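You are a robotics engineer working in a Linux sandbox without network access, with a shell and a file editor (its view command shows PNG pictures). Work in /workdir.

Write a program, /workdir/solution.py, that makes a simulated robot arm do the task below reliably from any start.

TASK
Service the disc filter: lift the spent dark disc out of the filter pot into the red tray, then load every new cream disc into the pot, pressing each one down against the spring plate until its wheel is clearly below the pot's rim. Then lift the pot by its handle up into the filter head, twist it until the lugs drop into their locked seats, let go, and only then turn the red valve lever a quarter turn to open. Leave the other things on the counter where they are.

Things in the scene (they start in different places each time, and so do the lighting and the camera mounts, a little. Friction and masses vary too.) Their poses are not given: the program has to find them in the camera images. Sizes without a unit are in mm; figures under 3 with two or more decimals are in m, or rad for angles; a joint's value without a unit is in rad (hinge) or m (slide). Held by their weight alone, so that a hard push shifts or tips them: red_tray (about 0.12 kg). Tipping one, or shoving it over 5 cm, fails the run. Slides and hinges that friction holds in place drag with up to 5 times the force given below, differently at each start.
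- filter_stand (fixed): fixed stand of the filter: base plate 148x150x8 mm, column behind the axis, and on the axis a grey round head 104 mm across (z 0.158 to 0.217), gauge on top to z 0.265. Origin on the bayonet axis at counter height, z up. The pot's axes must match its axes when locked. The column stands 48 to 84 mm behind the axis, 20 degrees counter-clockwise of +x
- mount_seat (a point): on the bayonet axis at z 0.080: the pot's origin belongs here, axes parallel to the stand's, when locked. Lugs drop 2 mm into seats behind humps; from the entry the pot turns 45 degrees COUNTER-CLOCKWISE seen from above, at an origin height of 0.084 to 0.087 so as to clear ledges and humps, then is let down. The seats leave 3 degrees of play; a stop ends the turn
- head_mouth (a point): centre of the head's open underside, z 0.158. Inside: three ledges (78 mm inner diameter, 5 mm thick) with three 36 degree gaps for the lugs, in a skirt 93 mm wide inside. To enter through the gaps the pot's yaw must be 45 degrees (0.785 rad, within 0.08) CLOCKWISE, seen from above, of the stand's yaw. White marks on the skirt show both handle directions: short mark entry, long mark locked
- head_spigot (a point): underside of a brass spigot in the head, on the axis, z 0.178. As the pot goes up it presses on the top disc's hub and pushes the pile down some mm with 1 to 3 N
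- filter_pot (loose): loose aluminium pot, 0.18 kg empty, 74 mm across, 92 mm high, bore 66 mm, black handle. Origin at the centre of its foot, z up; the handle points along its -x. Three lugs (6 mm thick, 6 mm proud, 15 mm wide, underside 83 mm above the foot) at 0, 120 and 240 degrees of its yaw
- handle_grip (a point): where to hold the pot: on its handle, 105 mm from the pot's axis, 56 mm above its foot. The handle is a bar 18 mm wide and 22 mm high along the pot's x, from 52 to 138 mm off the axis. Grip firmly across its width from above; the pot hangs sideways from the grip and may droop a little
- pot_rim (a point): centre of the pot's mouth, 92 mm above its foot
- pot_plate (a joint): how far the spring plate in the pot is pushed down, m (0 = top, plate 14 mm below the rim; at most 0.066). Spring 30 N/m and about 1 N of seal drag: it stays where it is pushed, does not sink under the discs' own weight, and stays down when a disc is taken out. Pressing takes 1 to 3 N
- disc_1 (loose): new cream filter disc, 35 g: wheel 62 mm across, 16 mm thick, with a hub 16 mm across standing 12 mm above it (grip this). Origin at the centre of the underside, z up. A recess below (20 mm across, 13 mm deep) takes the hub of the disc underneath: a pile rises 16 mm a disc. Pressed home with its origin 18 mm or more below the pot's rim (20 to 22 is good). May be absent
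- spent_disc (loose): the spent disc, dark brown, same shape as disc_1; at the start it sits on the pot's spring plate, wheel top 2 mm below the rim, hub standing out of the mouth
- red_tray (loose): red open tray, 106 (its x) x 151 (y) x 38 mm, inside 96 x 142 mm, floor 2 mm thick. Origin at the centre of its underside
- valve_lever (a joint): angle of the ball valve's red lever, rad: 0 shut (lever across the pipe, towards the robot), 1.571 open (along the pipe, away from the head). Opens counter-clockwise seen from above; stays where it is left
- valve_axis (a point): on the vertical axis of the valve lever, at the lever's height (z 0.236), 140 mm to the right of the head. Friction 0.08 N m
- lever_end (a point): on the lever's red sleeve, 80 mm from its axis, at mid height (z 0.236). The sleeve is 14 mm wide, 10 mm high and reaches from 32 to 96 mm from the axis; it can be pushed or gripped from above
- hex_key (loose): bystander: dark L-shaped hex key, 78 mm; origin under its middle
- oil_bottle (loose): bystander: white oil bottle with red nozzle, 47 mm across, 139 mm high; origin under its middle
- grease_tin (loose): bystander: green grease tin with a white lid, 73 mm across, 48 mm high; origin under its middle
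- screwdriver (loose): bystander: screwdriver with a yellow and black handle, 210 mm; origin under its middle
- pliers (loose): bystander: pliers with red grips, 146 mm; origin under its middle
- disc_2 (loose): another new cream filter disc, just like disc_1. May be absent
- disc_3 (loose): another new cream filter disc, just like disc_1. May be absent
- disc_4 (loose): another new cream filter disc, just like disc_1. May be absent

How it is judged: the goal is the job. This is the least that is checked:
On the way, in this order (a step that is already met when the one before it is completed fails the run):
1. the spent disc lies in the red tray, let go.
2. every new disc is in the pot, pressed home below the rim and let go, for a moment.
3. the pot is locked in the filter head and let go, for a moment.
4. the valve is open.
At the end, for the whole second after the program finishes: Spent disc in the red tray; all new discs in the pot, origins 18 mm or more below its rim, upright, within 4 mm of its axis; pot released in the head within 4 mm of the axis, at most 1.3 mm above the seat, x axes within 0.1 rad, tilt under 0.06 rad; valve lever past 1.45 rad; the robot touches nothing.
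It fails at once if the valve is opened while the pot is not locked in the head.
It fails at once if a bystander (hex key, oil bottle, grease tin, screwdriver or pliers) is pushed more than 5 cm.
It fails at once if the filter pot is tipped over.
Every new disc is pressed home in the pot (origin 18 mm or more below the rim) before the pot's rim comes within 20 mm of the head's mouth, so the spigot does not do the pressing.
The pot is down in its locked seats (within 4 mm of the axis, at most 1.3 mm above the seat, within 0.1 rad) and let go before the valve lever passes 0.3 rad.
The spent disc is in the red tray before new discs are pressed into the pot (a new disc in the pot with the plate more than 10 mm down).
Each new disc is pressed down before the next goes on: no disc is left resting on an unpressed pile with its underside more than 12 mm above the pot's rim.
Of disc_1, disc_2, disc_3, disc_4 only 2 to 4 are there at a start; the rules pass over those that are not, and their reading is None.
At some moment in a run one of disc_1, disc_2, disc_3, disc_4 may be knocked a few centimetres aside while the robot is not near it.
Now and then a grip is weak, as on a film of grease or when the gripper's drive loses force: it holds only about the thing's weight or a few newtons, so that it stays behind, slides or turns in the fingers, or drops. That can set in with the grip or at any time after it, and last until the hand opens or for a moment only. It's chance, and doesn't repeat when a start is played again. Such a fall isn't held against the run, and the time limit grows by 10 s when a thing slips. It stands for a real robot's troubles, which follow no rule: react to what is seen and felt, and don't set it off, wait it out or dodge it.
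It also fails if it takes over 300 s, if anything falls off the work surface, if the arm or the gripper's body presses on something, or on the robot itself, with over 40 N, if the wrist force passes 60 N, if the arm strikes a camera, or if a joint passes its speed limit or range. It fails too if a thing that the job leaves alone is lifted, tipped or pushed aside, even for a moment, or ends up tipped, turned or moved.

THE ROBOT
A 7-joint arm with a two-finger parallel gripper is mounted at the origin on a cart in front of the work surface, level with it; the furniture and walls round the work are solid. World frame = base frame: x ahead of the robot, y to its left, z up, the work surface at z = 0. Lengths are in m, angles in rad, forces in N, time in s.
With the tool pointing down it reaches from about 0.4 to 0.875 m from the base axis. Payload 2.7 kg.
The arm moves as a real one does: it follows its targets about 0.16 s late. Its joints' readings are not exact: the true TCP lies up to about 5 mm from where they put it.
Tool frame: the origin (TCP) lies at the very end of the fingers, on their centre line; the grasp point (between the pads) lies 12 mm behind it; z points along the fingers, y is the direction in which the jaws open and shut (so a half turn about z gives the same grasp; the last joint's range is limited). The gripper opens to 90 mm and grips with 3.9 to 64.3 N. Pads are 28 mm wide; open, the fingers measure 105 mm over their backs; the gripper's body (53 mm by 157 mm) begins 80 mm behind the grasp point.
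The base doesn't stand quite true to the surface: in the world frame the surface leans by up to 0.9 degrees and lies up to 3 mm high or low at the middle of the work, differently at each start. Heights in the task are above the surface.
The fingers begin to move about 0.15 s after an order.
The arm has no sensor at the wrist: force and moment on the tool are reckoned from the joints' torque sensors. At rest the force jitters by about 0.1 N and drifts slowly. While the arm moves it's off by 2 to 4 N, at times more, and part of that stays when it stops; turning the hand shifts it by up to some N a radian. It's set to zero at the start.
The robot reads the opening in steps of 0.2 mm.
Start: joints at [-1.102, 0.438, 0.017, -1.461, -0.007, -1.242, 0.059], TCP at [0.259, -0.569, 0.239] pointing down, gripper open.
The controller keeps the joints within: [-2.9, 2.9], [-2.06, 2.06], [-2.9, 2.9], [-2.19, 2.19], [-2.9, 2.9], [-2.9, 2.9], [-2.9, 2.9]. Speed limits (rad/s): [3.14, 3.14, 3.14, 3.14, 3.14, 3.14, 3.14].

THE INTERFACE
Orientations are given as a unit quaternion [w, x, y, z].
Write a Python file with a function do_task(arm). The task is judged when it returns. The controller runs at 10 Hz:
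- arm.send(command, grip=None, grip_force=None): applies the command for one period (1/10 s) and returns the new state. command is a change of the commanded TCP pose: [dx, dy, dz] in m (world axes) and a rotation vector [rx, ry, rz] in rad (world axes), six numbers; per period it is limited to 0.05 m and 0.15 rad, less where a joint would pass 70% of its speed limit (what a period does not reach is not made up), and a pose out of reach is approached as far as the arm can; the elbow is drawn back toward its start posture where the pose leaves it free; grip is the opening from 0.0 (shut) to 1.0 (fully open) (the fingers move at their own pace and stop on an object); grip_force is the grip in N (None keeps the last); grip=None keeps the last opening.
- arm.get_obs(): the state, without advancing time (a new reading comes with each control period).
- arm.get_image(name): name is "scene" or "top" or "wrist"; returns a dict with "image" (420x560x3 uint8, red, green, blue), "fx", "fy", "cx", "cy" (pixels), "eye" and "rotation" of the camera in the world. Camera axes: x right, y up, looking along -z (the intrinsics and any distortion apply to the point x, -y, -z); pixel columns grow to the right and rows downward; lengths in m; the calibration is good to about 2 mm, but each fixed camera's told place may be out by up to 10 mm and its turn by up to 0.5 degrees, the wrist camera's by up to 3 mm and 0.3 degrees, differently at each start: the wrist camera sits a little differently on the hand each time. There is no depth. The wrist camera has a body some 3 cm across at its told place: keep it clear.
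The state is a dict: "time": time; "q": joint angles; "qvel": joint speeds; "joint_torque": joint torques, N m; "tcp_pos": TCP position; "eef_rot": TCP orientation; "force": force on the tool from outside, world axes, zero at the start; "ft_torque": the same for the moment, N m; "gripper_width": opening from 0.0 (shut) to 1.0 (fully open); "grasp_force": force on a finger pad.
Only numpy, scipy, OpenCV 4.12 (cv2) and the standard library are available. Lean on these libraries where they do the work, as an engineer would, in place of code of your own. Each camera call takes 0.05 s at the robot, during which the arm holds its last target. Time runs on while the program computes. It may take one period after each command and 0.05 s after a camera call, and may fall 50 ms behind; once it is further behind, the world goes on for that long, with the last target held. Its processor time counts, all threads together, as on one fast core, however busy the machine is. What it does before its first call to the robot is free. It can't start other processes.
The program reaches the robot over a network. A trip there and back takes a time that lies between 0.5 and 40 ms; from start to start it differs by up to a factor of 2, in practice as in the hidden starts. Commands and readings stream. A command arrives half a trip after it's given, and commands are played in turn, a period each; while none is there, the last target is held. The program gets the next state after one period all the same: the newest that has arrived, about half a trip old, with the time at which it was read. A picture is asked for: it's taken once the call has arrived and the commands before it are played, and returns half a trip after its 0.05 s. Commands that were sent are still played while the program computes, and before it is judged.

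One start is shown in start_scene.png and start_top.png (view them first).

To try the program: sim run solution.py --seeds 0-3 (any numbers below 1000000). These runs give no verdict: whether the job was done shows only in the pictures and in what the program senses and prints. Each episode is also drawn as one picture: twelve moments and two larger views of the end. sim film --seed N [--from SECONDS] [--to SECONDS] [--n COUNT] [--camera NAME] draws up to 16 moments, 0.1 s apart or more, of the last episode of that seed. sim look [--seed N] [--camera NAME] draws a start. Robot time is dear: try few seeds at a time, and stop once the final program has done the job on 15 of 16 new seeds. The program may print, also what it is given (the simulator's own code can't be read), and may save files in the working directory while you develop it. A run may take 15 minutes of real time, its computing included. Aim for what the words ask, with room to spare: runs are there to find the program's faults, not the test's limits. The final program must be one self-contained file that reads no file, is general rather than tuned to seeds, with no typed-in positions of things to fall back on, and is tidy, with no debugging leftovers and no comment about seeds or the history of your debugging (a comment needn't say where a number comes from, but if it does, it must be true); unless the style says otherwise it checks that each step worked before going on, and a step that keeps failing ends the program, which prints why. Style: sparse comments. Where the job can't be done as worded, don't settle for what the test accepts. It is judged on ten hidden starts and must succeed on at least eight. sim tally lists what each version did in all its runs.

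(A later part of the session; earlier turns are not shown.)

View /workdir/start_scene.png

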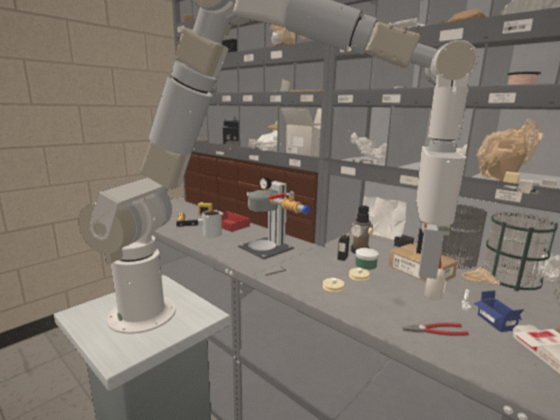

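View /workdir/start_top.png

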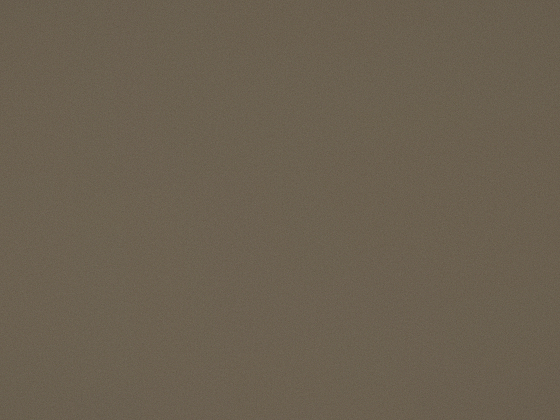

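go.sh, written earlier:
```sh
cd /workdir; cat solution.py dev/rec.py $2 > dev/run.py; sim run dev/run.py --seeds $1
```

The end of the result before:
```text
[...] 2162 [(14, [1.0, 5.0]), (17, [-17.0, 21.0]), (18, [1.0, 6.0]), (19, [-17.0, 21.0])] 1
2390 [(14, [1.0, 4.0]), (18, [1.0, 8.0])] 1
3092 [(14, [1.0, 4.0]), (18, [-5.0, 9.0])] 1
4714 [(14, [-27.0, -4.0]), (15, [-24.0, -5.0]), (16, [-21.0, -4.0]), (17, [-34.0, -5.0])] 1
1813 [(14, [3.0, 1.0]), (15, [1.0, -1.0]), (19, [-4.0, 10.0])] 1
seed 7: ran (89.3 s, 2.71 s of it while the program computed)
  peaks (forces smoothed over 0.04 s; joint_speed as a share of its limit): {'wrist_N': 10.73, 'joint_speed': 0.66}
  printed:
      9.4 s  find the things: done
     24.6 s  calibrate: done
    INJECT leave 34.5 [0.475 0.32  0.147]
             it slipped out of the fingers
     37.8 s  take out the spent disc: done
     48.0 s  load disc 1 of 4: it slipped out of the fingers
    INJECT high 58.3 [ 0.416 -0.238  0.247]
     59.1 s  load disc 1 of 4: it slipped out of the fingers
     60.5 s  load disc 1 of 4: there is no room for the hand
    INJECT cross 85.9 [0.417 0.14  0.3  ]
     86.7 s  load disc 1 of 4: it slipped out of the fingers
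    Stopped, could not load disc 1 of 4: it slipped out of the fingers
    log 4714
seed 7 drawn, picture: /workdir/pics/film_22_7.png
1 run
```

```bash
cd /workdir; python3 - <<'E'
import sys;sys.path[:0]=['/workdir/dev','/workdir']
from an import *
L=load(4714);vs=views(L)
mont([overlay(v,None,None,s=1) for v in vs[14:26]],n=4)
E
sim film --seed 7 --from 85.7 --to 88 --n 6
```

View /workdir/m.png

View /workdir/pics/film_22_7.png

```text
picture: /workdir/pics/part_1_7.png
```

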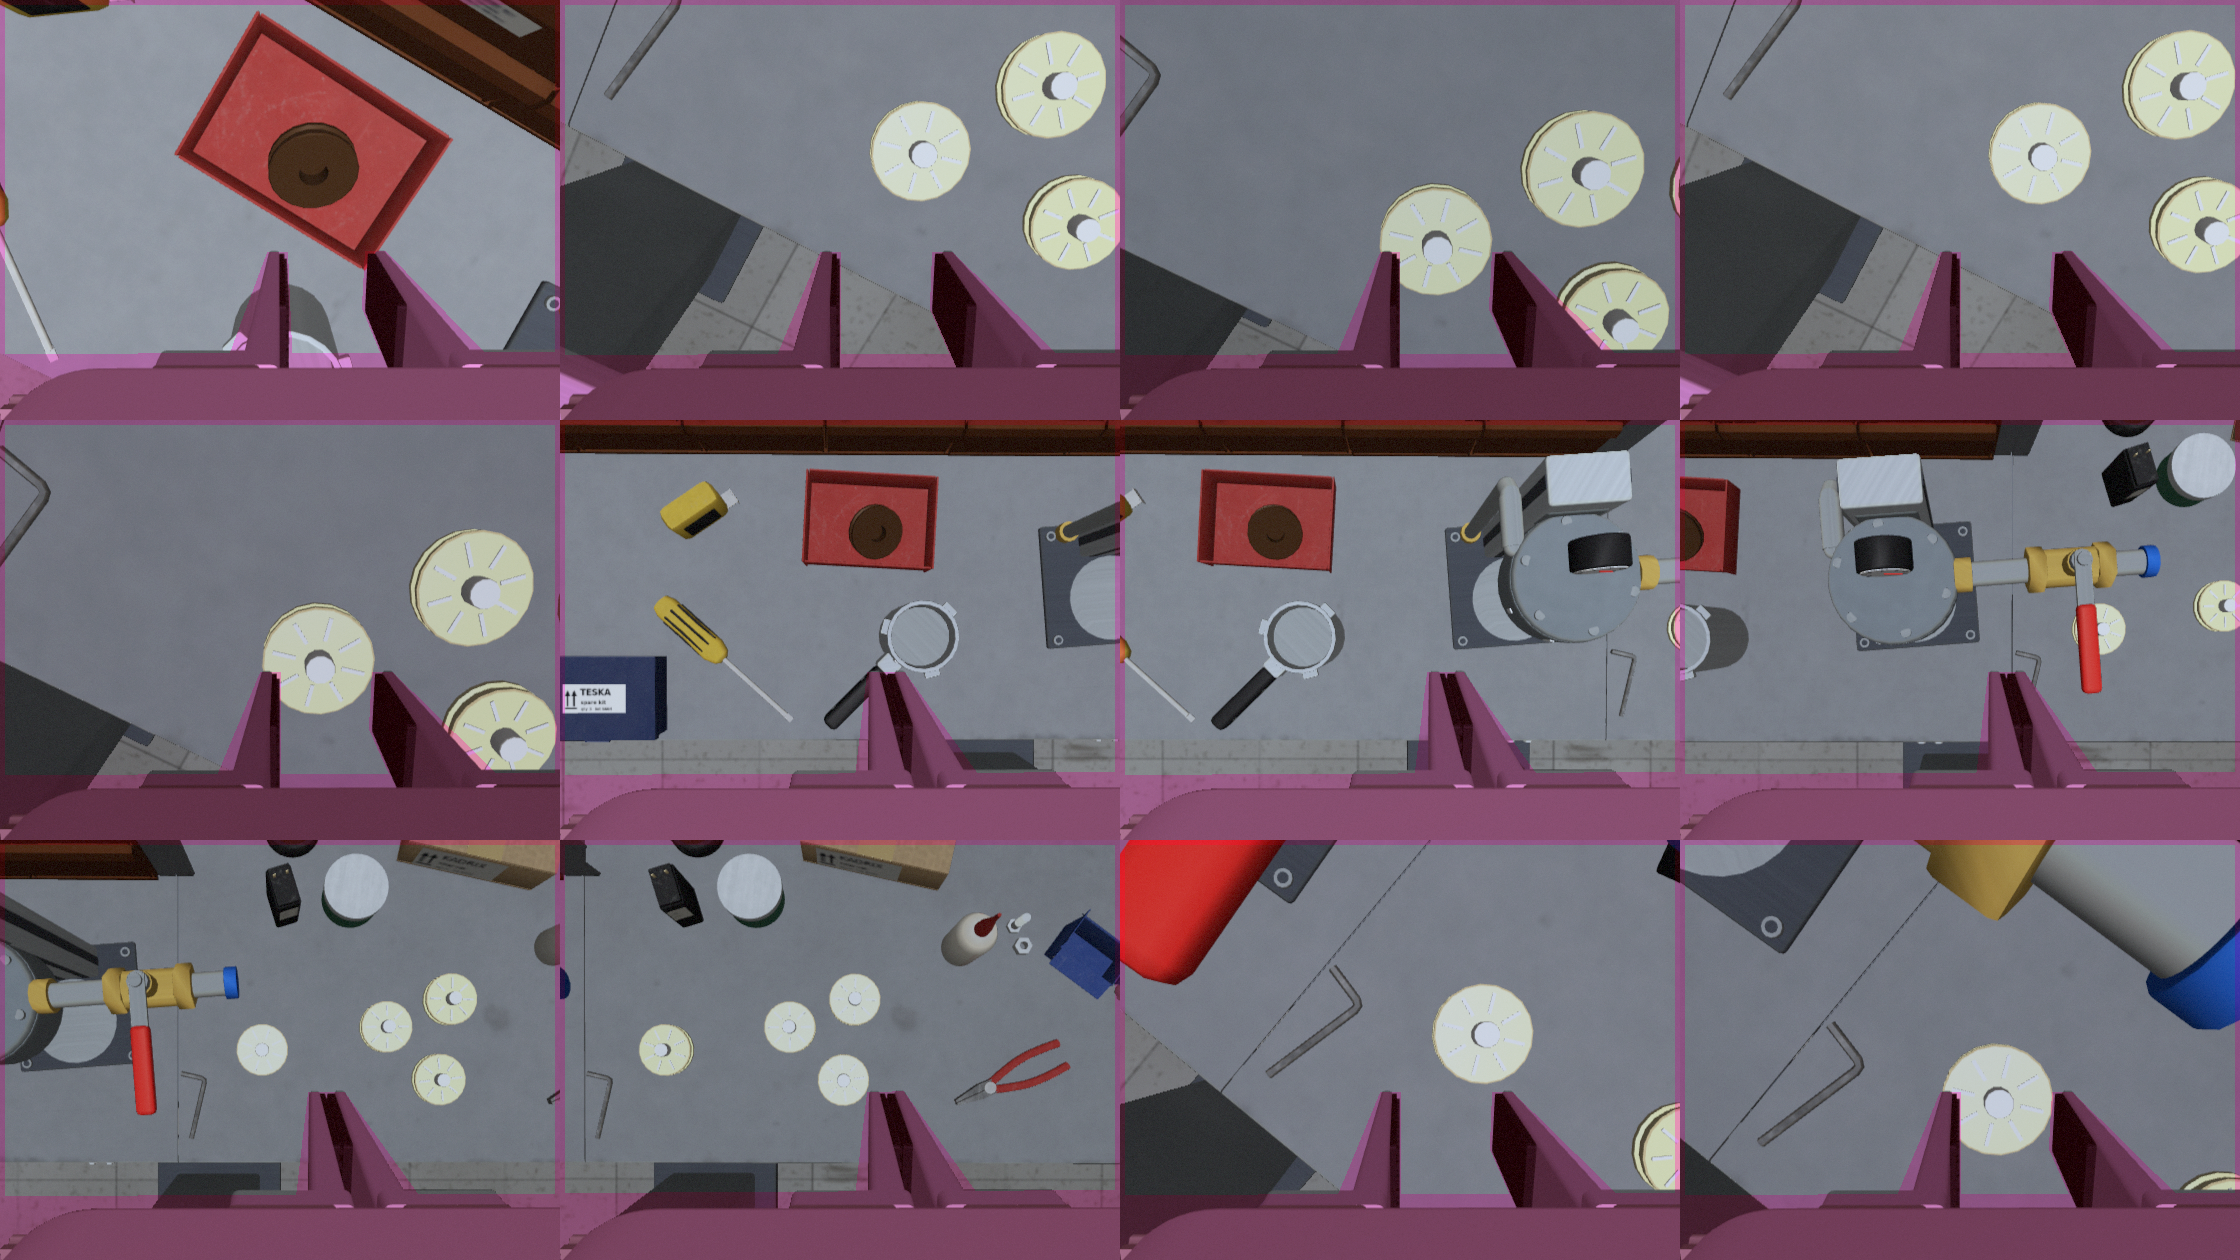

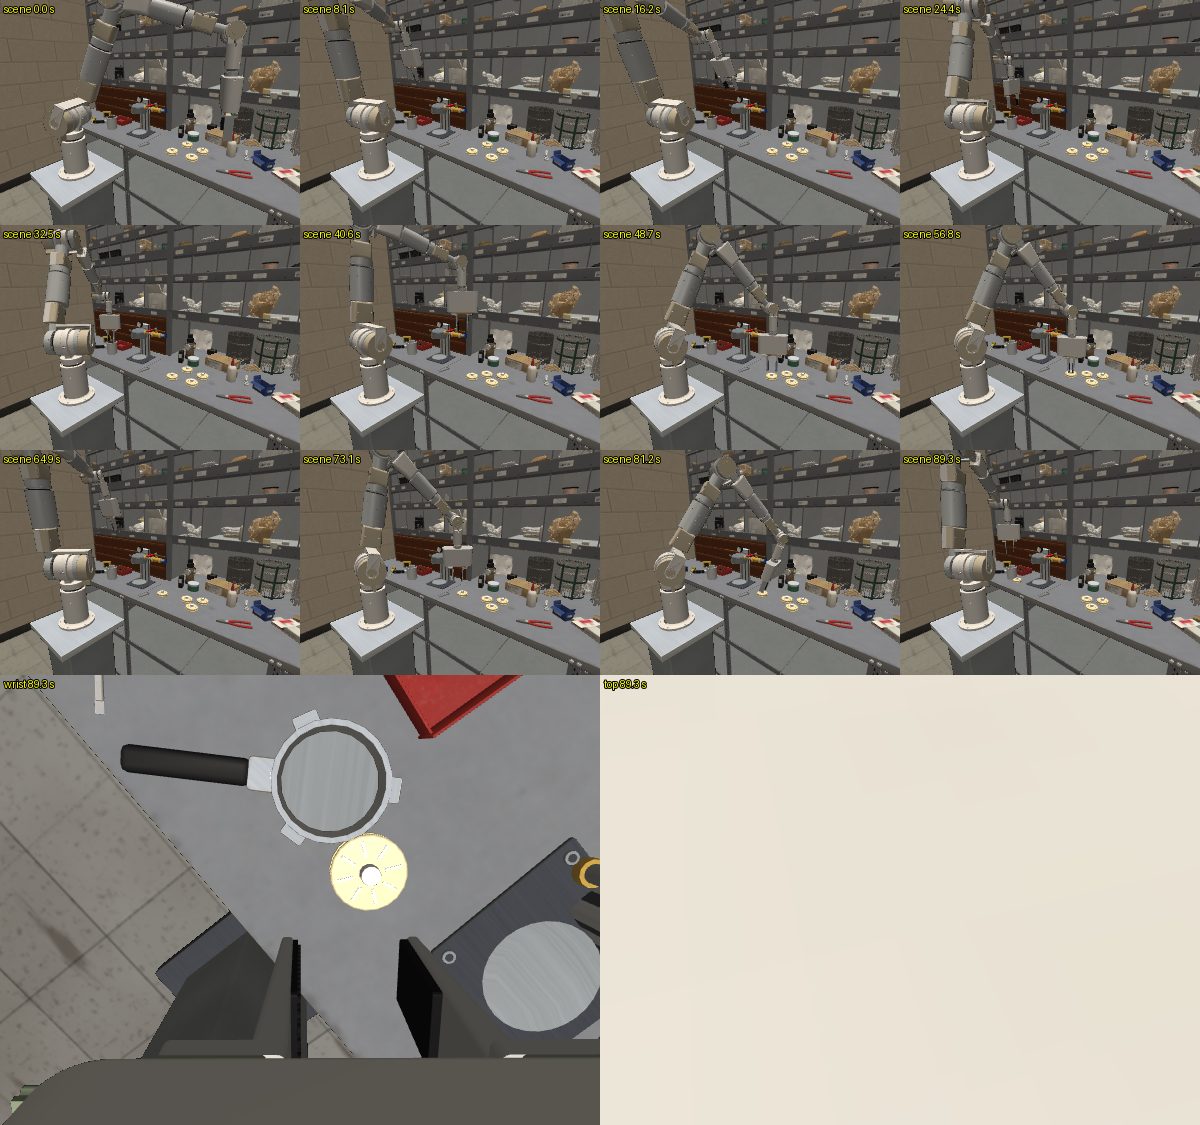

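```bash
cd /workdir; python3 - <<'E'
import sys;sys.path[:0]=['/workdir/dev']
from ed import Ed
with Ed() as rep:
    rep("self.remove_spent_disc, 4)","self.remove_spent_disc, 5)")
    rep("self.load_disc, 4)","self.load_disc, 6)")
    rep("self.lock_pot, 5","self.lock_pot, 6")
    rep('''            reach, room = min(map(reach_margin, poses)), self.clearance(poses, SIGHT_SPHERES)
''','''            off_pot = bool(norm(poses[-1][:2, 3] - self.pot[:2, 3]) > 0.06)
            reach = min(map(reach_margin, poses))
            room = self.clearance(poses, SIGHT_SPHERES + FINGER_SPHERES * off_pot)
''')
    rep('''        return found.pose if found.quality > 0.45 else None
''','''        off_axis, depth = self.in_pot(found.pose)
        bare_plate = off_axis < 0.006 and depth > 0.028
        return found.pose if found.quality > 0.45 and not bare_plate else None
''')
s=open('/workdir/dev/inj_pot.py').read()
s=s.replace("grip_force=3.9","grip_force=3.9\n                if kind=='drop':grip=.4;grip_force=None;_S['n']=5").replace("        o=s.a.send","        elif _S.get('n'):\n            _S['n']-=1\n            if _S['n']==0:_S['j']=1;_S['job'].robot.holding=False;raise Slip('dropped')\n        o=s.a.send").replace("=='hidden':","in('hidden','drop'):").replace("_S['weak']in","_S['weak'] in")
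open('/workdir/dev/inj_pot.py','w').write(s)
E
sed "s/PLAN_/[('under','drop'),None,('turn','drop')]/" dev/inj_pot.py > dev/i1.py
sed "s/PLAN_/[None,'cross',None,'near',None,'beside']/" dev/inj_disc.py > dev/i3.py;  bash dev/go.sh 6 dev/i1.py; bash dev/go.sh 7 dev/i3.py
```

```text
seed 6: ran (101.74 s, 1.65 s of it while the program computed)
  peaks (forces smoothed over 0.04 s; joint_speed as a share of its limit): {'wrist_N': 4.11, 'joint_speed': 0.63}
  printed:
      9.9 s  find the things: done
     25.5 s  calibrate: done
    INJECT under drop 43.5
     44.0 s  lock the pot: dropped
     59.0 s  lock the pot: the pot needs a fresh grip
     69.6 s  lock the pot: the grip has gone weak
             pot 0.2 mm above its seat, turned -0.001 rad from it
    100.3 s  lock the pot: done
    log 2111
seed 6 drawn, picture: /workdir/pics/film_23_6.png
1 run
seed 7: ran (210.97 s, 4.91 s of it while the program computed)
  peaks (forces smoothed over 0.04 s; joint_speed as a share of its limit): {'wrist_N': 13.46, 'joint_speed': 0.66}
  printed:
      9.4 s  find the things: done
     24.3 s  calibrate: done
     39.5 s  take out the spent disc: done
    INJECT cross 52.7 [0.413 0.165 0.297]
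     53.5 s  load disc 1 of 4: it slipped out of the fingers
             disc 21.0 mm below the rim, 1.2 mm off the axis
     89.8 s  load disc 1 of 4: done
    INJECT near 105.8 [0.436 0.29  0.151]
    106.6 s  load disc 2 of 4: it slipped out of the fingers
             disc 7.7 mm below the rim, 0.5 mm off the axis
             disc 20.6 mm below the rim, 1.3 mm off the axis
    121.5 s  load disc 2 of 4: done
             disc 21.0 mm below the rim, 1.2 mm off the axis
    146.7 s  load disc 3 of 4: done
    160.6 s  load disc 4 of 4: cannot find the disc the right way up
    170.1 s  load disc 4 of 4: cannot find the disc the right way up
    179.6 s  load disc 4 of 4: cannot find the disc the right way up
    189.2 s  load disc 4 of 4: cannot find the disc the right way up
    198.6 s  load disc 4 of 4: cannot find the disc the right way up
    208.2 s  load disc 4 of 4: cannot find the disc the right way up
    Stopped, could not load disc 4 of 4: cannot find the disc the right way up
    log 4714
seed 7 drawn, picture: /workdir/pics/film_24_7.png
1 run
```

```bash
cd /workdir && cat solution.py
```

```bash
cd /workdir && cat dev/an.py dev/go.sh dev/rec.py; ls dev pics | head -100; sim tally
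```

```text
"""Service the disc filter.

Everything is measured with the wrist camera by fitting edge models. The first views of the stand
and the pot also calibrate the camera mount and the joints' zero offsets.
Poses are 4x4 matrices in the world frame; units are m, rad and N.
"""
from collections import namedtuple
from itertools import product

import cv2
import numpy as np
from numpy.linalg import inv, norm
from scipy.ndimage import gaussian_filter1d
from scipy.optimize import least_squares
from scipy.spatial.transform import Rotation, Slerp

PERIOD = 0.1
FULL_OPENING = 0.09
SHELF_X = 0.67              # keep-out plane behind the counter
MIN_WRIST_REACH = 0.436     # shoulder to wrist, elbow fully bent
MAX_JOINT_RATE = 1.7
SHOULDER = np.array([0, 0, 0.2588])
TOOL_LENGTH = 0.3316
JOINT_AXES = np.array([[0, 0, 1], [0, 1, 0], [0, 0, 1], [0, -1, 0], [0, 0, 1], [0, -1, 0], [0, 0, 1.0]])
LINKS = np.array([[0, 0, 0], [0, 0.0707, 0.4994], [0, 0, 0], [0, -0.0598, 0.4342], [0, 0, 0],
                  [0, -0.0438, 0], [0, 0, TOOL_LENGTH]])
# The arm starts a little sagged: shift and turn from its first reading to its target, tool axes.
START_SAG = (0.0004, -0.0001, -0.001), (0, 0.0019, 0)
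# Expected size of the errors in camera place (3), camera turn (3) and joints 2 to 6.
CALIBRATION_SPREAD = np.array([0.002] * 3 + [0.003] * 3 + [0.003] * 5)

WHEEL_TOP, HUB_TOP = 0.016, 0.028
RIM = 0.092
PRESS_DEPTH, MIN_DEPTH = 0.0205, 0.0195
HANDLE_GRIP = np.array([-0.105, 0, 0.054])
# The stand's frame here is that of its base plate, with the column on +x.
LOCKED_YAW = np.radians(-20)
ENTRY_YAW = LOCKED_YAW - np.radians(45)
CARRY_Z, UNDER_HEAD_Z, TURN_Z, SEAT_Z = 0.021, 0.046, 0.0855, 0.080
VALVE = np.array([0, -0.140, 0.236])
# Upright cylinders (x, y, radius, bottom, top) that enclose the stand.
STAND_SOLIDS = ([(0, 0, 0.052, 0.158, 0.217), (0, 0, 0.023, 0.217, 0.265), (0.066, 0, 0.035, 0, 0.236),
                 (0.06, 0.052, 0.02, 0, 0.22), (0, -0.14, 0.015, 0.2, 0.248)]
                + [(0, y, 0.019, 0.175, 0.215) for y in (-0.06, -0.12, -0.14, -0.16)]
                + [(0, y, 0.014, 0.18, 0.21) for y in (-0.08, -0.1, -0.18, -0.197)]
                + [(x, -0.14, 0.01, 0.23, 0.243) for x in np.linspace(-0.025, -0.088, 5)])
# Spheres (x, y, z, radius) in the tool frame that enclose the fingers, a held disc, the camera's
# line of sight, and the gripper and wrist.
FINGER_SPHERES = [(0, y, z, 0.017) for y in (-0.015, 0.015) for z in (-0.015, -0.045, -0.075)]
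DISC_SPHERES = [(0.021 * np.cos(a), 0.021 * np.sin(a), 0.011, 0.011) for a in np.arange(6) * np.pi / 3]
SIGHT_SPHERES = [(0.052, -0.014, -0.12, 0.015), (0.035, -0.009, -0.07, 0.015)]
BODY_SPHERES = ([(0, y, z, 0.034) for y in (-0.052, 0, 0.052) for z in (-0.12, -0.16, -0.2)]
                + [(0, 0, z, 0.05) for z in (-0.26, -0.33)])


class Failure(Exception):
    """A step did not work."""


class Slip(Failure):
    """The held thing has left the fingers or moved in them."""


# ---------------------------------------------------------------- geometry

def frame(xyz=(0, 0, 0), rotvec=(0, 0, 0)):
    pose = np.eye(4)
    pose[:3, :3] = cv2.Rodrigues(np.array(rotvec, float))[0]
    pose[:3, 3] = xyz
    return pose


def upright(xyz, yaw=0.0):
    return frame(xyz, (0, 0, yaw))


def hand(xyz, yaw, tilt=0.0):
    """Tool pointing down, camera on the side of `yaw`, wrist leaning away from it by `tilt`."""
    return upright(xyz, yaw) @ frame(rotvec=(0, -tilt, 0)) @ frame(rotvec=(np.pi, 0, 0))


def raised(pose, height):
    return frame((0, 0, height)) @ pose


def apply(pose, points):
    return np.asarray(points) @ pose[:3, :3].T + pose[:3, 3]


def yaw_of(pose):
    return np.arctan2(pose[1, 0], pose[0, 0])


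def tilt_of(pose):
    return np.arccos(np.clip(pose[2, 2], -1, 1))


def difference(a, b):
    """Shift and rotation vector, in world axes, that take b to a."""
    return np.r_[a[:3, 3] - b[:3, 3], Rotation.from_matrix(a[:3, :3] @ b[:3, :3].T).as_rotvec()]


def displaced(pose, change):
    moved = frame(rotvec=change[3:]) @ pose
    moved[:3, 3] = pose[:3, 3] + change[:3]
    return moved


def tool_pose(q, calibration):
    pose = frame(SHOULDER)
    for angle, axis, link in zip(q + np.r_[0, calibration[6:], 0], JOINT_AXES, LINKS):
        pose = pose @ frame(rotvec=angle * axis)
        pose[:3, 3] += pose[:3, :3] @ link
    return pose @ np.diag([-1.0, -1, 1, 1])


def reach_margin(pose):
    return norm(apply(pose, (0, 0, -TOOL_LENGTH)) - SHOULDER) - MIN_WRIST_REACH


def smooth_path(poses, speed, turn_rate, ramp):
    """One pose a period along the waypoints, with ends and corners blended over `ramp` periods."""
    poses = np.array(poses)
    places, turns = poses[:, :3, 3], Rotation.from_matrix(poses[:, :3, :3])
    lengths, angles = norm(np.diff(places, axis=0), axis=1), (turns[1:] * turns[:-1].inv()).magnitude()
    # The last joint also has to undo the base's swing, which is at most 2.5 rad a metre.
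    legs = np.max([lengths / speed, angles / turn_rate, (angles + 2.5 * lengths) / MAX_JOINT_RATE], axis=0)
    knots = np.r_[0, np.cumsum(legs + 1e-4)]
    times = np.linspace(0, knots[-1], int(np.ceil(knots[-1] / PERIOD)) + 1)[1:]
    window = np.hanning(ramp + 2)[1:-1]

    def blend(values):
        samples = np.interp(times, knots, values)
        return np.convolve(np.r_[[values[0]] * (ramp - 1), samples, [values[-1]] * (ramp - 1)],
                           window / window.sum(), "valid")

    path = np.tile(np.eye(4), (len(times) + ramp - 1, 1, 1))
    path[:, :3, 3] = np.transpose([blend(axis) for axis in places.T])
    path[:, :3, :3] = Slerp(knots, turns)(np.clip(blend(knots), 0, knots[-1])).as_matrix()
    return path


# ---------------------------------------------------------------- pictures

class View:
    """A wrist picture, white-balanced on the gripper's grey body, and where it was taken from."""

    def __init__(self, shot, obs, calibration):
        image = shot["image"].astype(np.float32)
        body = np.median(image[-15:, 150:450].reshape(-1, 3), axis=0)
        self.image = image * (body.mean() / body)
        self.focal, self.centre = np.array([shot["fx"], shot["fy"]]), np.array([shot["cx"], shot["cy"]])
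        self.q = obs["q"]
        told = frame(shot["eye"], Rotation.from_quat(shot["rotation"], scalar_first=True).as_rotvec())
        self.mount = inv(tool_pose(self.q, 0 * calibration)) @ told @ np.diag([1.0, -1, -1, 1])
        self.calibrate(calibration)
        self.free = self.clear_of_gripper(obs["gripper_width"] * FULL_OPENING / 2)
        self.level = np.percentile(self.image[::4, ::4, 1][self.free[::4, ::4] > 0], 65)    # of the counter

    def calibrate(self, calibration):
        self.tool = tool_pose(self.q, calibration)
        self.camera = self.tool @ self.mount @ frame(calibration[:3], calibration[3:6])
        self.eye = self.camera[:3, 3]

    def project(self, points):
        local = (points - self.eye) @ self.camera[:3, :3]
        return local[..., :2] / local[..., 2:] * self.focal + self.centre

    def on_plane(self, pixels, z):
        rays = np.c_[(pixels - self.centre) / self.focal, np.ones(len(pixels))] @ self.camera[:3, :3].T
        return self.eye + rays * (z - self.eye[2]) / rays[:, 2:]

    def clear_of_gripper(self, half_gap):
        parts = [[(x, side * (half_gap + dy), z) for x in (-0.012, 0.012)
                  for dy, z in ((0, 0), (0.0065, 0), (0, -0.1), (0.017, -0.1))] for side in (-1, 1)]
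        parts.append([(x, y, -0.1) for x in (-0.03, 0.0265) for y in (-0.09, 0.09)])
        free = np.zeros(self.image.shape[:2], np.uint8)
        free[3:-3, 3:-3] = 1
        for part in parts:
            cv2.fillConvexPoly(free, cv2.convexHull(self.project(apply(self.tool, part)).astype(np.int32)), 0)
        return cv2.erode(free, np.ones((5, 5), np.uint8))

    def sees(self, pixels):
        return sample(self.free, pixels[None], cv2.INTER_NEAREST)[0] > 0

    def mask(self, colour):
        r, g, b = cv2.split(cv2.blur(self.image, (3, 3)) + 1)
        level = self.level
        if colour == "red":
            found = (r > 1.7 * g) & (b > 0.75 * g) & (r > 0.3 * level)
        elif colour == "dull red":
            found = (r > 1.3 * g) & (b > 0.82 * g) & (r > 0.3 * level)
        elif colour == "black":
            found = np.maximum(r, b) < 0.5 * level
        elif colour == "brown":
            found = (r > 1.2 * b) & (r < 2.0 * g) & (g > 1.04 * b) & (g < level)
        else:
            found = (r + g < 3.2 * b) & ((g > 1.2 * level) | ((r + g > 2.3 * b) & (g > level)))
        return found.astype(np.uint8) & self.free

    def bars(self, colour, z, lengths, widths):
        """Poses, x along the length, of the wholly visible rectangles of a colour at height z."""
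        poses = []
        for contour in cv2.findContours(self.mask(colour), cv2.RETR_EXTERNAL, cv2.CHAIN_APPROX_SIMPLE)[0]:
            if cv2.contourArea(contour) < 30:
                continue
            centre, size, angle = cv2.minAreaRect(self.on_plane(contour[:, 0], z)[:, :2].astype(np.float32))
            if lengths[0] < max(size) < lengths[1] and widths[0] < min(size) < widths[1]:
                poses.append(upright((*centre, z), np.radians(angle + 90 * (size[1] > size[0]))))
        return poses


def sample(image, pixels, method=cv2.INTER_LINEAR):
    return cv2.remap(image, pixels.astype(np.float32), None, method, borderMode=cv2.BORDER_REPLICATE)


def ring_kernel(inner, outer, cell):
    offsets = np.arange(-22, 23) * cell
    radius = np.hypot(*np.meshgrid(offsets, offsets))
    ring = ((radius >= inner) & (radius <= outer)).astype(np.float32)
    return ring / ring.sum()


def spot_discs(views, colour, near, span, heights):
    """Likely origins of discs within `span` of `near`, best first: a pale hub on a wheel of the colour.

    Glare can wash out a cream disc's hub, so its bright outline counts too.
    """
    cell = 0.0015
    offsets = np.arange(-span - 0.035, span + 0.035, cell)
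    xs, ys = np.meshgrid(near[0] + offsets, near[1] + offsets)
    face, hub = ring_kernel(0.014, 0.027, cell), ring_kernel(0, 0.0065, cell) - ring_kernel(0.009, 0.012, cell)
    outline = ring_kernel(0.027, 0.03, cell) - ring_kernel(0.031, 0.033, cell)
    floor = 0.8 if colour == "cream" else 0.1
    layers = [(view, view.mask(colour).astype(np.float32), np.log(np.maximum(view.image, floor * view.level) + 8))
              for view in views]
    scores = []
    for z in heights:
        contrasts = []
        for view, mask, shade in layers:
            wheel_plane, hub_plane = (view.project(np.dstack([xs, ys, np.full_like(xs, z + h)]))
                                      for h in (WHEEL_TOP, HUB_TOP))
            contrast = cv2.filter2D(sample(shade, hub_plane)[..., 2], -1, hub)
            if colour == "cream":
                contrast = 0.5 * contrast + cv2.filter2D(sample(shade, wheel_plane)[..., 1], -1, outline)
            covered = cv2.filter2D(sample(mask, wheel_plane), -1, face) > 0.6
            contrasts.append(contrast * covered * sample(view.free, hub_plane))
        scores.append(np.min(contrasts, axis=0))
    score, layer = np.max(scores, axis=0), np.argmax(scores, axis=0)
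    score[np.hypot(xs - near[0], ys - near[1]) > span] = 0
    origins = []
    while score.max() > 0.13:
        peak = np.unravel_index(score.argmax(), score.shape)
        origins.append(np.array([xs[peak], ys[peak], heights[layer[peak]]]))
        score[np.hypot(xs - xs[peak], ys - ys[peak]) < 0.025] = 0
    return origins


# ---------------------------------------------------------------- edge models
# A model maps the eye's place in the object's frame to rows of (point, level tangent, colour
# weights). The weighted colour is higher on the tangent's left, seen from above.

BRIGHT, DARK = np.full(3, 1 / 3), np.full(3, -1 / 3)
BLUE, RED, CREAM = (0, 0, 1), (1, -1, 0), (0.6, 0.6, -0.5)


def circle(count):
    return np.arange(count) * 2 * np.pi / count


def arc(centre, radius, angles, colour):
    c, s = np.cos(angles), np.sin(angles)
    return np.c_[centre + radius * np.c_[c, s, 0 * c], -s, c, 0 * c, np.tile(colour, (len(c), 1))]


def line(a, b, count, colour):
    tangent = np.subtract(b, a) / norm(np.subtract(b, a))
    return np.c_[np.linspace(a, b, count), np.tile(np.r_[tangent, colour], (count, 1))]


def bar_outline(eye, x0, x1, axis, half_size, rounding, colour):
    """The two silhouette lines of a rounded bar along x through `axis` = (y, z)."""
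    dy, dz = eye[1:] - axis
    across = np.array([dz, -dy]) / np.hypot(dy, dz)
    edge = np.sign(across) * np.subtract(half_size, rounding) + rounding * across
    return np.vstack([line((x0, *(axis - edge)), (x1, *(axis - edge)), 16, colour),
                      line((x1, *(axis + edge)), (x0, *(axis + edge)), 16, colour)])


def stand_model(eye):
    parts = [arc((0.043 * np.cos(a), 0.043 * np.sin(a), 0.2104), 0.0038, a + np.linspace(-1.9, 1.9, 10), BRIGHT)
             for a in circle(6) + np.radians(10)]
    for washer in np.array([(-0.0508, 0.064, 0.0118), (-0.0508, -0.064, 0.0118), (0.0742, -0.064, 0.0118)]):
        sight = washer + np.outer([0.16, 0.19, 0.22], (eye - washer) / (eye[2] - washer[2]))
        if norm(sight[:, :2], axis=1).min() > 0.056:
            parts.append(arc(washer, 0.0058, circle(12), BRIGHT))
    corners = np.array([(0.0486, 0.0296, 0.2356), (0.0486, -0.0296, 0.2356),
                        (0.0837, -0.0296, 0.2356), (0.0837, 0.0296, 0.2356)])
    parts += [line(a, b, 12, BRIGHT)[2:-2] for a, b in zip(corners, np.roll(corners, -1, axis=0))]
    parts.append(bar_outline(eye, -0.09, -0.038, VALVE[1:], (0.0066, 0.005), 0.0034, RED))
    return np.vstack(parts)


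def handle_model(eye):
    return np.vstack([bar_outline(eye, -0.13, -0.06, np.array([0, 0.056]), (0.009, 0.011), 0.007, DARK),
                      line((-0.1375, 0.004, 0.0634), (-0.1375, -0.004, 0.0634), 6, DARK),
                      line((-0.0537, 0.005, 0.0663), (-0.0537, -0.005, 0.0663), 6, BRIGHT)])


def pot_model(eye):
    between_lugs = np.concatenate([a + np.linspace(0.28, 1.81, 22) for a in circle(3)])
    lug = np.vstack([line((0.039, -0.0074, 0.0885), (0.0415, -0.0074, 0.0885), 3, BRIGHT),
                     line((0.0426, -0.005, 0.0885), (0.0426, 0.005, 0.0885), 5, BRIGHT),
                     line((0.0415, 0.0074, 0.0885), (0.039, 0.0074, 0.0885), 3, BRIGHT)])
    return np.vstack([arc((0, 0, RIM), 0.0364, between_lugs[abs(between_lugs - np.pi) > 0.3], BRIGHT),
                      arc((0, 0, RIM), 0.0329, circle(60), DARK), handle_model(eye)]
                     + [np.c_[apply(turn, lug[:, :3]), apply(turn, lug[:, 3:6]), lug[:, 6:]]
                        for turn in (upright((0, 0, 0), a) for a in circle(3))])


def hub_model(eye):
    return arc((0, 0, 0.0276), 0.0074, circle(32), BLUE)


def cream_top_model(eye):
    return np.vstack([hub_model(eye), arc((0, 0, 0.0154), 0.0305, circle(64), CREAM)])


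def cream_model(eye):
    lower_flange = arc((0, 0, 0.0045), 0.0306, circle(64), CREAM)
< truncated lines 331-784 >
... by its hub; returns the tool's pose in the disc's frame."""
        robot = self.robot
        lean = Rotation.align_vectors([disc[:3, 2]], [(0, 0, 1)])[0].as_rotvec() * (tilt_of(disc) > 0.07)
        base = frame(disc[:3, 3], lean)

        def descent(yaw, tilt):
            tips = WHEEL_TOP + 0.003 + 0.012 * abs(tilt)
            return [base @ hand((0, 0, tips + z), yaw, tilt) for z in (0, 0.016, 0.05, 0.09, 0.13)]

        grasp, hover, above = self.roomiest(descent, 0.5, (0, 0.12, -0.12, -0.24, -0.36))[:3]
        robot.open(0.034, 1)
        self.travel(above)
        robot.move(hover, speed=0.15)
        robot.settle(0.0012)
        if not robot.feel(grasp, speed=0.022, limit=9) and norm((robot.pose - grasp)[:3, 3]) > 0.003:
            raise Failure("the fingers do not get down round the hub")
        robot.grip(0.0155, 30)
        robot.move(raised(robot.target, 0.045), speed=0.08)
        to_tool = inv(base) @ grasp
        return upright((0, 0, 0), -yaw_of(to_tool)) @ to_tool

    def remove_spent_disc(self):
        robot = self.robot
        disc = self.find_disc("brown")
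        floor = self.counter(self.tray[:2, 3] - (0.005, 0))

        def descent(yaw, tilt):
            return [hand(floor + (0, 0, z + 0.03 * tilt), yaw, tilt) for z in (0.025, 0.135)]

        low, over = self.roomiest(descent, 0.5, (0, 0.1, 0.2, 0.3))
        try:
            self.pick_disc(disc)
            self.travel(over)
            robot.move(raised(low, 0.012), speed=0.2)
            robot.feel(low, speed=0.025, limit=9)
        except Slip as slip:
            print(f"         {slip}")
        finally:
            self.lost_disc()
        self.let_go(0.034)
        view = self.look_from(raised(over, 0.02) @ frame((-0.05, 0, 0)))
        blobs = view.bars("brown", floor[2] + 0.018, (0.05, 0.08), (0.015, 0.08))
        if not any((abs(apply(inv(self.tray), blob[:3, 3])[:2]) < (0.049, 0.026)).all() for blob in blobs):
            raise Failure("the disc is not in the tray")

    def load_disc(self):
        disc = self.find_disc("cream")
        off_axis, depth = self.in_pot(disc)
        try:
            if off_axis > 0.004 or depth < 0:
                self.insert_disc(self.pick_disc(disc))
            self.press_home()
        finally:
            self.lost_disc()

    def over_pot(self, height):
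        """Hand pose on the pot's axis, `height` above the rim."""
        return self.pot @ hand((0, 0, RIM + height), 0.9 - yaw_of(self.pot))

    def beside_pot(self):
        return self.over_pot(0.05) @ frame((-0.075, 0, 0))

    def insert_disc(self, to_tool):
        robot = self.robot
        view = self.look_from(self.beside_pot())
        held = max((fit(cream_model, [view], raised(view.tool @ inv(to_tool), -slid),
                        (0.003, 0.0005, 0.002, 0.005, 0.02, 1e-4)) for slid in (0, 0.006)), key=lambda f: f.quality)
        if held.quality < 0.5:
            low = raised(robot.target, self.counter(robot.target[:3, 3])[2] + 0.025 - robot.target[2, 3])
            robot.move(raised(low, 0.02), speed=0.1)
            robot.feel(low, speed=0.02, limit=9)
            raise Slip("the disc is askew in the fingers")
        self.track_pot([view])
        to_tool = inv(held.pose) @ view.tool

        def disc_at(height):
            return self.over_pot(height) @ inv(hand((0, 0, 0), 0)) @ to_tool

        # A joint sticks for a second when it reverses; the run-up lets that pass above the rim.
        robot.move(disc_at(0.04), speed=0.15)
        robot.settle(0.001)
        try:
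            robot.feel(disc_at(-PRESS_DEPTH), speed=0.019, limit=10)
        except Slip:
            if robot.pose[2, 3] > disc_at(-0.006)[2, 3]:
                raise
        self.let_go(0.032, 0.075)

    def press_home(self):
        """Measures how deep the top disc sits and pushes on its hub until that is deep enough."""
        robot = self.robot
        for _ in range(3):
            views = [self.look_from(pose) for pose in (self.over_pot(0.072), self.beside_pot())]
            self.track_pot(views)
            disc = self.measure_disc(views, "cream", self.top_of_pot())
            if disc is None:
                raise Failure("no new disc to be seen in the pot")
            off_axis, depth = self.in_pot(disc)
            print(f"         disc {depth * 1000:.1f} mm below the rim, {off_axis * 1000:.1f} mm off the axis")
            if off_axis > 0.004 or depth < 0:
                raise Failure("the disc has not gone into the bore")
            if depth > MIN_DEPTH:
                return
            robot.open(0, 1)
            robot.move(self.over_pot(0.05), self.over_pot(HUB_TOP - depth + 0.005), speed=0.15)
            robot.settle(0.001)
            robot.feel(self.over_pot(HUB_TOP - PRESS_DEPTH - 0.001), speed=0.016, limit=12)
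            robot.move(self.over_pot(0.03))
            robot.open(0.04, 1)
        raise Failure("the disc does not stay down")

    # The pot

    def in_head(self, z, yaw, back=0.0):
        """Pose of the pot at the head, or `back` from its axis along the handle."""
        return self.stand @ upright((0, 0, z), yaw) @ frame((-back, 0, 0))

    def find_pot(self):
        """Finds the pot around where it was last: on the counter, on the stand or in the head."""
        self.robot.open(FULL_OPENING, 1)
        grip = apply(self.pot, (-0.06, 0, 0.06))
        near_stand = norm(self.pot[:2, 3] - self.stand[:2, 3]) < 0.1
        views = []
        for turn, tilt in ((0, 0), (-0.7, 0.25)):
            pose = self.aimed_at(grip, yaw_of(self.pot) + turn, tilt, 0.3)
            while self.clearance([pose]) < 0.02 and pose[2, 3] < 0.34:
                pose = raised(pose, 0.01)
            views.append(self.look_from(pose))
        floor = self.counter(grip)[2]
        levels = (floor, floor + 0.012, floor + SEAT_Z) if near_stand else (floor,)
        guesses = [self.pot] + [pose for z in levels for pose in handle_candidates(views, z)]
        fits = []
        for guess in guesses:
            offset = apply(inv(self.stand), guess[:3, 3])
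            hidden = norm(offset[:2]) < 0.03
            if hidden and offset[2] > 0.05:
                yaw = yaw_of(inv(self.stand) @ guess)
                fits.append(fit(handle_model, views, self.in_head(SEAT_Z, yaw), (0.001, 0.001, 0.003, 0.003, 0.01, 0.1)))
            elif hidden:
                fits.append(fit(handle_model, views, guess, (0.01, 0.01, 0.005, 0.003, 0.02, 0.1)))
            else:
                fits.append(fit(pot_model, views, guess, LOOSE, (12, 8, 5, 3, 3)))
            if fits[0].quality > 0.75:
                break
        found = max(fits, key=lambda f: f.support * f.quality)
        if found.quality < 0.5 or tilt_of(found.pose) > 0.3:
            raise Failure("cannot find the pot upright")
        self.pot = found.pose

    def hangs(self):
        return apply(inv(self.stand), self.pot[:3, 3])[2] > 0.07

    def is_locked(self):
        error = difference(inv(self.in_head(SEAT_Z, LOCKED_YAW)) @ self.pot, np.eye(4))
        if self.hangs():
            print(f"         pot {error[2] * 1000:.1f} mm above its seat, turned {error[5]:.3f} rad from it")
        return -0.003 < error[2] < 0.001 and abs(error[5]) < 0.05 and norm(error[3:5]) < 0.04

    def can_lock_with(self, to_tool, slack=0.004):
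        return reach_margin(self.in_head(SEAT_Z, LOCKED_YAW) @ to_tool) > -slack

    def grip_pot(self):
        """Grips the handle; returns the tool's pose in the pot's frame."""
        robot = self.robot
        # Leaning back keeps the camera off the gauge, but brings the wrist closer to the base.
        options = [hand(HANDLE_GRIP - (out, 0, 0), 0, tilt) @ frame((0, 0, 0.012)) for out, tilt in
                   ((0, 0.09), (0, 0.06), (0, 0.03), (0.007, -0.02), (0.011, -0.06), (0, 0.2), (0, 0.3), (0, 0.4))]
        for to_tool in sorted(options, key=lambda option: not self.can_lock_with(option)):
            grasp = self.pot @ to_tool
            if self.clearance([raised(grasp, z) for z in (0, 0.04, 0.08)]) > 0.008 and reach_margin(grasp) > -0.008:
                break
        else:
            raise Failure("there is no room to grip the handle")
        robot.open(0.05, 1)
        self.travel(raised(grasp, 0.06))
        robot.move(raised(grasp, 0.028), speed=0.1)
        if not robot.feel(grasp, speed=0.025, limit=12):
            raise Failure("the fingers do not get down round the handle")
        robot.settle(0.001)
        robot.grip(0.018, 64, least=20)
        to_tool = inv(self.pot) @ robot.pose
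        to_tool[1, 3] = 0       # the jaws centre the handle
        return to_tool

    def held_pot(self, to_tool, droop_limit):
        """Measures the tool's pose in the held pot's frame anew."""
        view = self.robot.look()
        pivot = frame(HANDLE_GRIP)

        def about_grip(eye):
            return pot_model(eye + HANDLE_GRIP) - np.r_[HANDLE_GRIP, np.zeros(6)]

        found = fit(about_grip, [view], view.tool @ inv(to_tool) @ pivot, (0.001, 0.001, 0.0005, 0.005, 0.03, 0.02))
        pot = found.pose @ inv(pivot)
        change = difference(pot @ to_tool, view.tool)
        if found.quality < 0.5 or norm(change[:3]) > 0.004 or norm(change[3:]) > droop_limit:
            raise Slip("the pot has moved in the fingers")
        return inv(pot) @ view.tool

    def handle_level(self, to_tool):
        """Whether the handle, all that shows of a pot inside the head, still lies as it was gripped."""
        view = self.robot.look()

        def shank(eye):
            rows = handle_model(eye + HANDLE_GRIP)
            return rows[(rows[:, 0] < -0.062) & (rows[:, 0] > -0.09)] - np.r_[HANDLE_GRIP, np.zeros(6)]

        expected = view.tool @ inv(to_tool) @ frame(HANDLE_GRIP)
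        errors = edge_errors([find_edges(view, shank, expected, 6)], expected)
        return len(errors) >= 6 and np.median(abs(errors)) < 1.2

    def lay_by(self):
        """A place for the pot on the counter, just off the stand's base plate."""
        return self.stand @ upright((-0.075, 0.125, 0), ENTRY_YAW)

    def standoff(self):
        return self.in_head(UNDER_HEAD_Z, ENTRY_YAW, 0.06)

    def set_pot_down(self, to_tool):
        robot = self.robot
        held = inv(self.stand) @ robot.target @ inv(to_tool)
        x, y, z = held[:3, 3]
        if z > UNDER_HEAD_Z + 0.002 and np.hypot(x, y) < 0.01:
            robot.feel(self.in_head(UNDER_HEAD_Z, ENTRY_YAW) @ to_tool, speed=0.03, limit=25)
        if z > 0.04 and np.hypot(x, y) < 0.06:
            robot.move(self.standoff() @ to_tool, speed=0.06)
        place = self.stand @ upright((x, y, 0), yaw_of(held))
        if (x > -0.102 and y < 0.115) or self.tray_in_way(place, place):
            place = self.lay_by()
            robot.move(raised(place, min(z, UNDER_HEAD_Z)) @ to_tool, speed=0.06, turn_rate=0.5)
        robot.feel(place @ to_tool, speed=0.025, limit=15)

    def bring_pot_into_head(self, to_tool):
        """Carries the pot low over the counter, then up through the gaps; returns the latest grip."""
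        robot = self.robot
        under_head = norm(self.pot[:2, 3] - self.stand[:2, 3]) < 0.1
        lift = CARRY_Z + 0.03 * self.tray_in_way(self.pot, self.lay_by())
        try:
            robot.move(raised(robot.target, 0.012), speed=0.04)
            if not under_head:
                to_tool = self.held_pot(to_tool, 0.06)
            robot.move(*(raised(pot, lift) @ to_tool for pot in (self.pot, self.lay_by())), speed=0.12, turn_rate=0.5)
            if under_head or not self.can_lock_with(to_tool, 0.011):
                raise Slip("the pot needs a fresh grip")
            to_tool = self.held_pot(to_tool, 0.03)
            robot.move(raised(self.standoff(), -0.015) @ to_tool, self.standoff() @ to_tool, speed=0.1)
            to_tool = self.held_pot(to_tool, 0.02)
            robot.move(self.in_head(UNDER_HEAD_Z, ENTRY_YAW) @ to_tool, speed=0.06)
            robot.settle(0.001)
            entered = robot.feel(self.in_head(TURN_Z, ENTRY_YAW) @ to_tool, speed=0.012, limit=12)
            if not (entered and self.handle_level(to_tool)):
                raise Slip("the pot does not go up into the head")
        except Slip:
            if robot.holding:
                self.set_pot_down(to_tool)
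            raise
        finally:
            self.pot = robot.pose @ inv(to_tool)
        return to_tool

    def tray_in_way(self, start, end):
        route = apply(inv(self.tray), np.linspace(start[:3, 3], end[:3, 3], 20))
        return norm(np.maximum(abs(route[:, :2]) - (0.0755, 0.053), 0), axis=1).min() < 0.041

    def lock_pot(self):
        robot = self.robot
        self.find_pot()
        if self.is_locked():
            return
        to_tool = self.grip_pot()
        if self.hangs():
            yaw = yaw_of(inv(self.stand) @ self.pot)
            robot.feel(self.in_head(TURN_Z, yaw) @ to_tool, speed=0.012, limit=15)
        else:
            yaw = ENTRY_YAW
            to_tool = self.bring_pot_into_head(to_tool)
        robot.least_grip = 0.0      # from here on the ledges are the safest place for the pot
        try:
            robot.feel(*[self.in_head(TURN_Z, a) @ to_tool for a in np.linspace(yaw, LOCKED_YAW, 16)],
                       speed=0.027, limit=22)
            robot.feel(raised(robot.target, SEAT_Z - TURN_Z - 0.0005), speed=0.008, limit=8)
        finally:
            self.pot = robot.pose @ inv(to_tool)
        self.let_go(0.045, 0.07)
        self.find_pot()
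        if not self.is_locked():
            raise Failure("the pot is not down in its seats")

    # The valve

    def lever_angle(self):
        self.robot.open(FULL_OPENING, 1)
        view = self.look_from(self.aimed_at(apply(self.stand, VALVE + (-0.03, -0.03, 0)), 0.3, 0.1, 0.3))
        for pose in lever_candidates([view], apply(self.stand, VALVE)[2]):
            x, y, _ = apply(inv(self.stand) @ pose, VALVE + (-0.064, 0, 0)) - VALVE
            if abs(np.hypot(x, y) - 0.064) < 0.008:
                return np.arctan2(-y, -x)
        raise Failure("cannot see the lever")

    def open_valve(self):
        robot = self.robot

        def on_lever(angle):
            return self.stand @ upright(VALVE, angle) @ hand((-0.075, 0, -0.009), 0)

        angle = self.lever_angle()
        robot.open(0.036, 1)
        self.travel(raised(on_lever(angle), 0.045))
        robot.settle(0.0015)
        if not robot.feel(on_lever(angle), speed=0.04, limit=12):
            raise Failure("the fingers do not get down round the lever")
        robot.grip(0.014, 30)
        robot.feel(*map(on_lever, np.linspace(angle, 1.565, 24)), speed=0.035, limit=25)
        robot.settle()
        self.let_go(0.036, 0.06)
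        angle = self.lever_angle()
        print(f"         lever at {angle:.2f} rad")
        if angle < 1.5:
            raise Failure("the lever is not fully open")


def do_task(arm):
    try:
        Job(arm).run()
    except Failure as failure:
        print(f"Stopped, could not {failure}")
```

```text
import sys;sys.path[:0]=['.','dev']
from off import *
def load(k): return pickle.load(open(f'dev/log_{k}.pkl','rb'))
def views(L):
    return [View(s,o,L.get('cal',np.zeros(11))) for s,o in L['ims']]
def steps(L,a,b):
    for t,p,o,tr in L['steps'][a:b]:
        print(f"{o['time']:.1f}",(t[:3,3]*1e3).round(1),(difference(p,t)*1e3).round(1),o['force'].round(1),o['ft_torque'].round(2),round(o['gripper_width']*90,1),round(o['grasp_force']),(tr[:3]*1e3).round(1))
def summary(k):
    L=load(k);print('==',k,'cal',(L.get('cal',np.zeros(1))*1e3).round(1),'stand',show(L['state']['stand']),'tray',show(L['state']['tray'])[[0,1,5]],'bottles',np.round(L['state']['bottles'],3).tolist())
    print(' q',[(f[1][:4],round(float(f[5]),2)) for f in L['fits'] if f[5]<.9 and f[0]>6])
    print(' survey',[(f[1][:4],round(float(f[5]),2)) for f in L['fits'] if f[0]<=6])
    out=[]
    for a,b,ok,kw in L['feels']:
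        S=L['steps'][a:b];f0=L['steps'][a-1][2]['force'];fo=(0.103,0,-0.06) if kw['limit'] in (22,8) else (.075,0,0) if kw['limit']==25 else (0,0,0)
        lat=[norm((apply(s[1],fo)-apply(s[0],fo))[:2])*1e3 for s in S]
        out.append(f"{S[0][2]['time']:.0f}s {ok} F{max(norm(s[2]['force']-f0) for s in S):.0f} lat{max(lat):.1f}/{max(lat[len(lat)//2:]):.1f}")
    print(' ',' | '.join(out))
    q=np.array([s[2]['q'] for s in L['steps']]);print('  |q|max',abs(q).max(0).round(2))
if __name__=='__main__':
    for k in sys.argv[1:]:summary(k)
cd /workdir; cat solution.py dev/rec.py $2 > dev/run.py; sim run dev/run.py --seeds $1

import pickle as _pk, traceback as _tb, time as _tm
_do=do_task
_L=dict(steps=[],ims=[],fits=[],feels=[])
_ft=fit_together
def fit_together(g,r,calibrate=False):
    out=_ft(g,r,calibrate)
    for a,b in zip(g,out[0]): _L['fits'].append((len(_L['ims']),a.model.__name__,[v.idx for v in a.views],a.pose,b.pose,b.quality))
    if calibrate: _L['cal']=out[1]
    return out
_vi=View.__init__
def _init(s,shot,obs,c):
    _vi(s,shot,obs,c); s.idx=len(_L['ims']); _L['ims'].append((shot,obs))
View.__init__=_init
_st=Robot.step
def _step(s,t,**k):
    try:_st(s,t,**k)
    finally:_L['steps'].append((t,s.pose,s.obs,np.zeros(6)))
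Robot.step=_step
_fe=Robot.feel
def _feel(s,*p,**k):
    a=len(_L['steps']);ok=None
    try:
        ok=_fe(s,*p,**k);return ok
    finally:_L['feels'].append((a,len(_L['steps']),ok,k))
Robot.feel=_feel
_ji=Job.__init__
def _jinit(s,arm):
    _L['job']=s;_ji(s,arm)
Job.__init__=_jinit
def do_task(arm):
    try:_do(arm)
    except Exception:print(_tb.format_exc())
    j=_L.pop('job');_L['state']={k:getattr(j,k) for k in('stand','pot','tray','bottles','new_discs')}
    key=int(abs(_L['ims'][0][0]['eye']).sum()*1e8)%100000
    print('log',key)
    _pk.dump(_L,open(f'/workdir/dev/log_{key}.pkl','wb'))
dev:
a0.py
a1.py
a2.py
a3.py
an.py
ba.py
ba2.py
chk.py
ed.py
go.sh
i1.py
i2.py
i3.py
i4.py
inj_disc.py
inj_pot.py
lib.py
log_10.pkl
log_1813.pkl
log_2111.pkl
log_2162.pkl
log_2390.pkl
log_3031.pkl
log_3092.pkl
log_3297.pkl
log_3702.pkl
log_4310.pkl
log_4714.pkl
log_5517.pkl
looks.txt
mont.py
off.py
out.txt
p0.pkl
p0.py
p1.pkl
p1.py
p1b.py
p2.pkl
p2.py
p2b.py
plan.py
rec.py
run.py
trk.py

pics:
film_11_1.png
film_11_2.png
film_14_1.png
film_14_3.png
film_14_5.png
film_18_23.png
film_18_32.png
film_18_5.png
film_18_52.png
film_19_7.png
film_20_9.png
film_21_4.png
film_22_7.png
film_23_6.png
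film_24_7.png
film_2_0.png
film_3_0.png
film_4_0.png
film_5_0.png
film_7_10.png
film_7_20.png
film_8_1.png
film_9_2.png
look_1.png
look_10.png
look_11.png
look_12.png
look_13.png
look_14.png
look_15.png
look_16.png
look_17.png
look_18.png
look_19.png
look_2.png
look_20.png
look_21.png
look_22.png
look_23.png
look_24.png
look_25.png
look_26.png
look_27.png
look_28.png
look_29.png
look_3.png
look_30.png
look_31.png
look_32.png
look_33.png
look_34.png
look_35.png
versions 1-5: 5 runs
version 6, dev/run.py: 2 runs, on seeds 10,20; peak wrist force 25 N, highest fall 3 mm, largest shift of a thing to be left alone 6 mm
version 7, dev/run.py: 1 runs, on seeds 1; peak wrist force 11 N, highest fall 8 mm, largest shift of a thing to be left alone 6 mm
version 8, dev/run.py: 1 runs, on seeds 2; peak wrist force 12 N, highest fall 21 mm, largest shift of a thing to be left alone 6 mm
version 9, dev/run.py: 2 runs, on seeds 1-2; peak wrist force 41 N, highest fall 1 mm, largest shift of a thing to be left alone 6 mm
version 10, dev/run.py: 3 runs, on seeds 1,3,5; peak wrist force 22 N, highest fall 2 mm, largest shift of a thing to be left alone 6 mm
version 11, dev/run.py: 4 runs, on seeds 5,23,32,52; peak wrist force 13 N, highest fall 2 mm, largest shift of a thing to be left alone 6 mm
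version 12, dev/run.py: 1 runs, on seeds 7; peak wrist force 1 N, highest fall 63 mm, largest shift of a thing to be left alone 6 mm
version 13, dev/run.py: 1 runs, on seeds 9; peak wrist force 10 N, highest fall 60 mm, largest shift of a thing to be left alone 6 mm
version 14, dev/run.py: 1 runs, on seeds 4; peak wrist force 4 N, highest fall 15 mm, largest shift of a thing to be left alone 6 mm
version 15, dev/run.py: 1 runs, on seeds 7; peak wrist force 11 N, highest fall 220 mm, largest shift of a thing to be left alone 6 mm
version 16, dev/run.py: 1 runs, on seeds 6; peak wrist force 4 N, highest fall 24 mm, largest shift of a thing to be left alone 6 mm
version 17, dev/run.py: 1 runs, on seeds 7; peak wrist force 14 N, highest fall 738 mm, largest shift of a thing to be left alone 6 mm
The program as it stands hasn't run.
```

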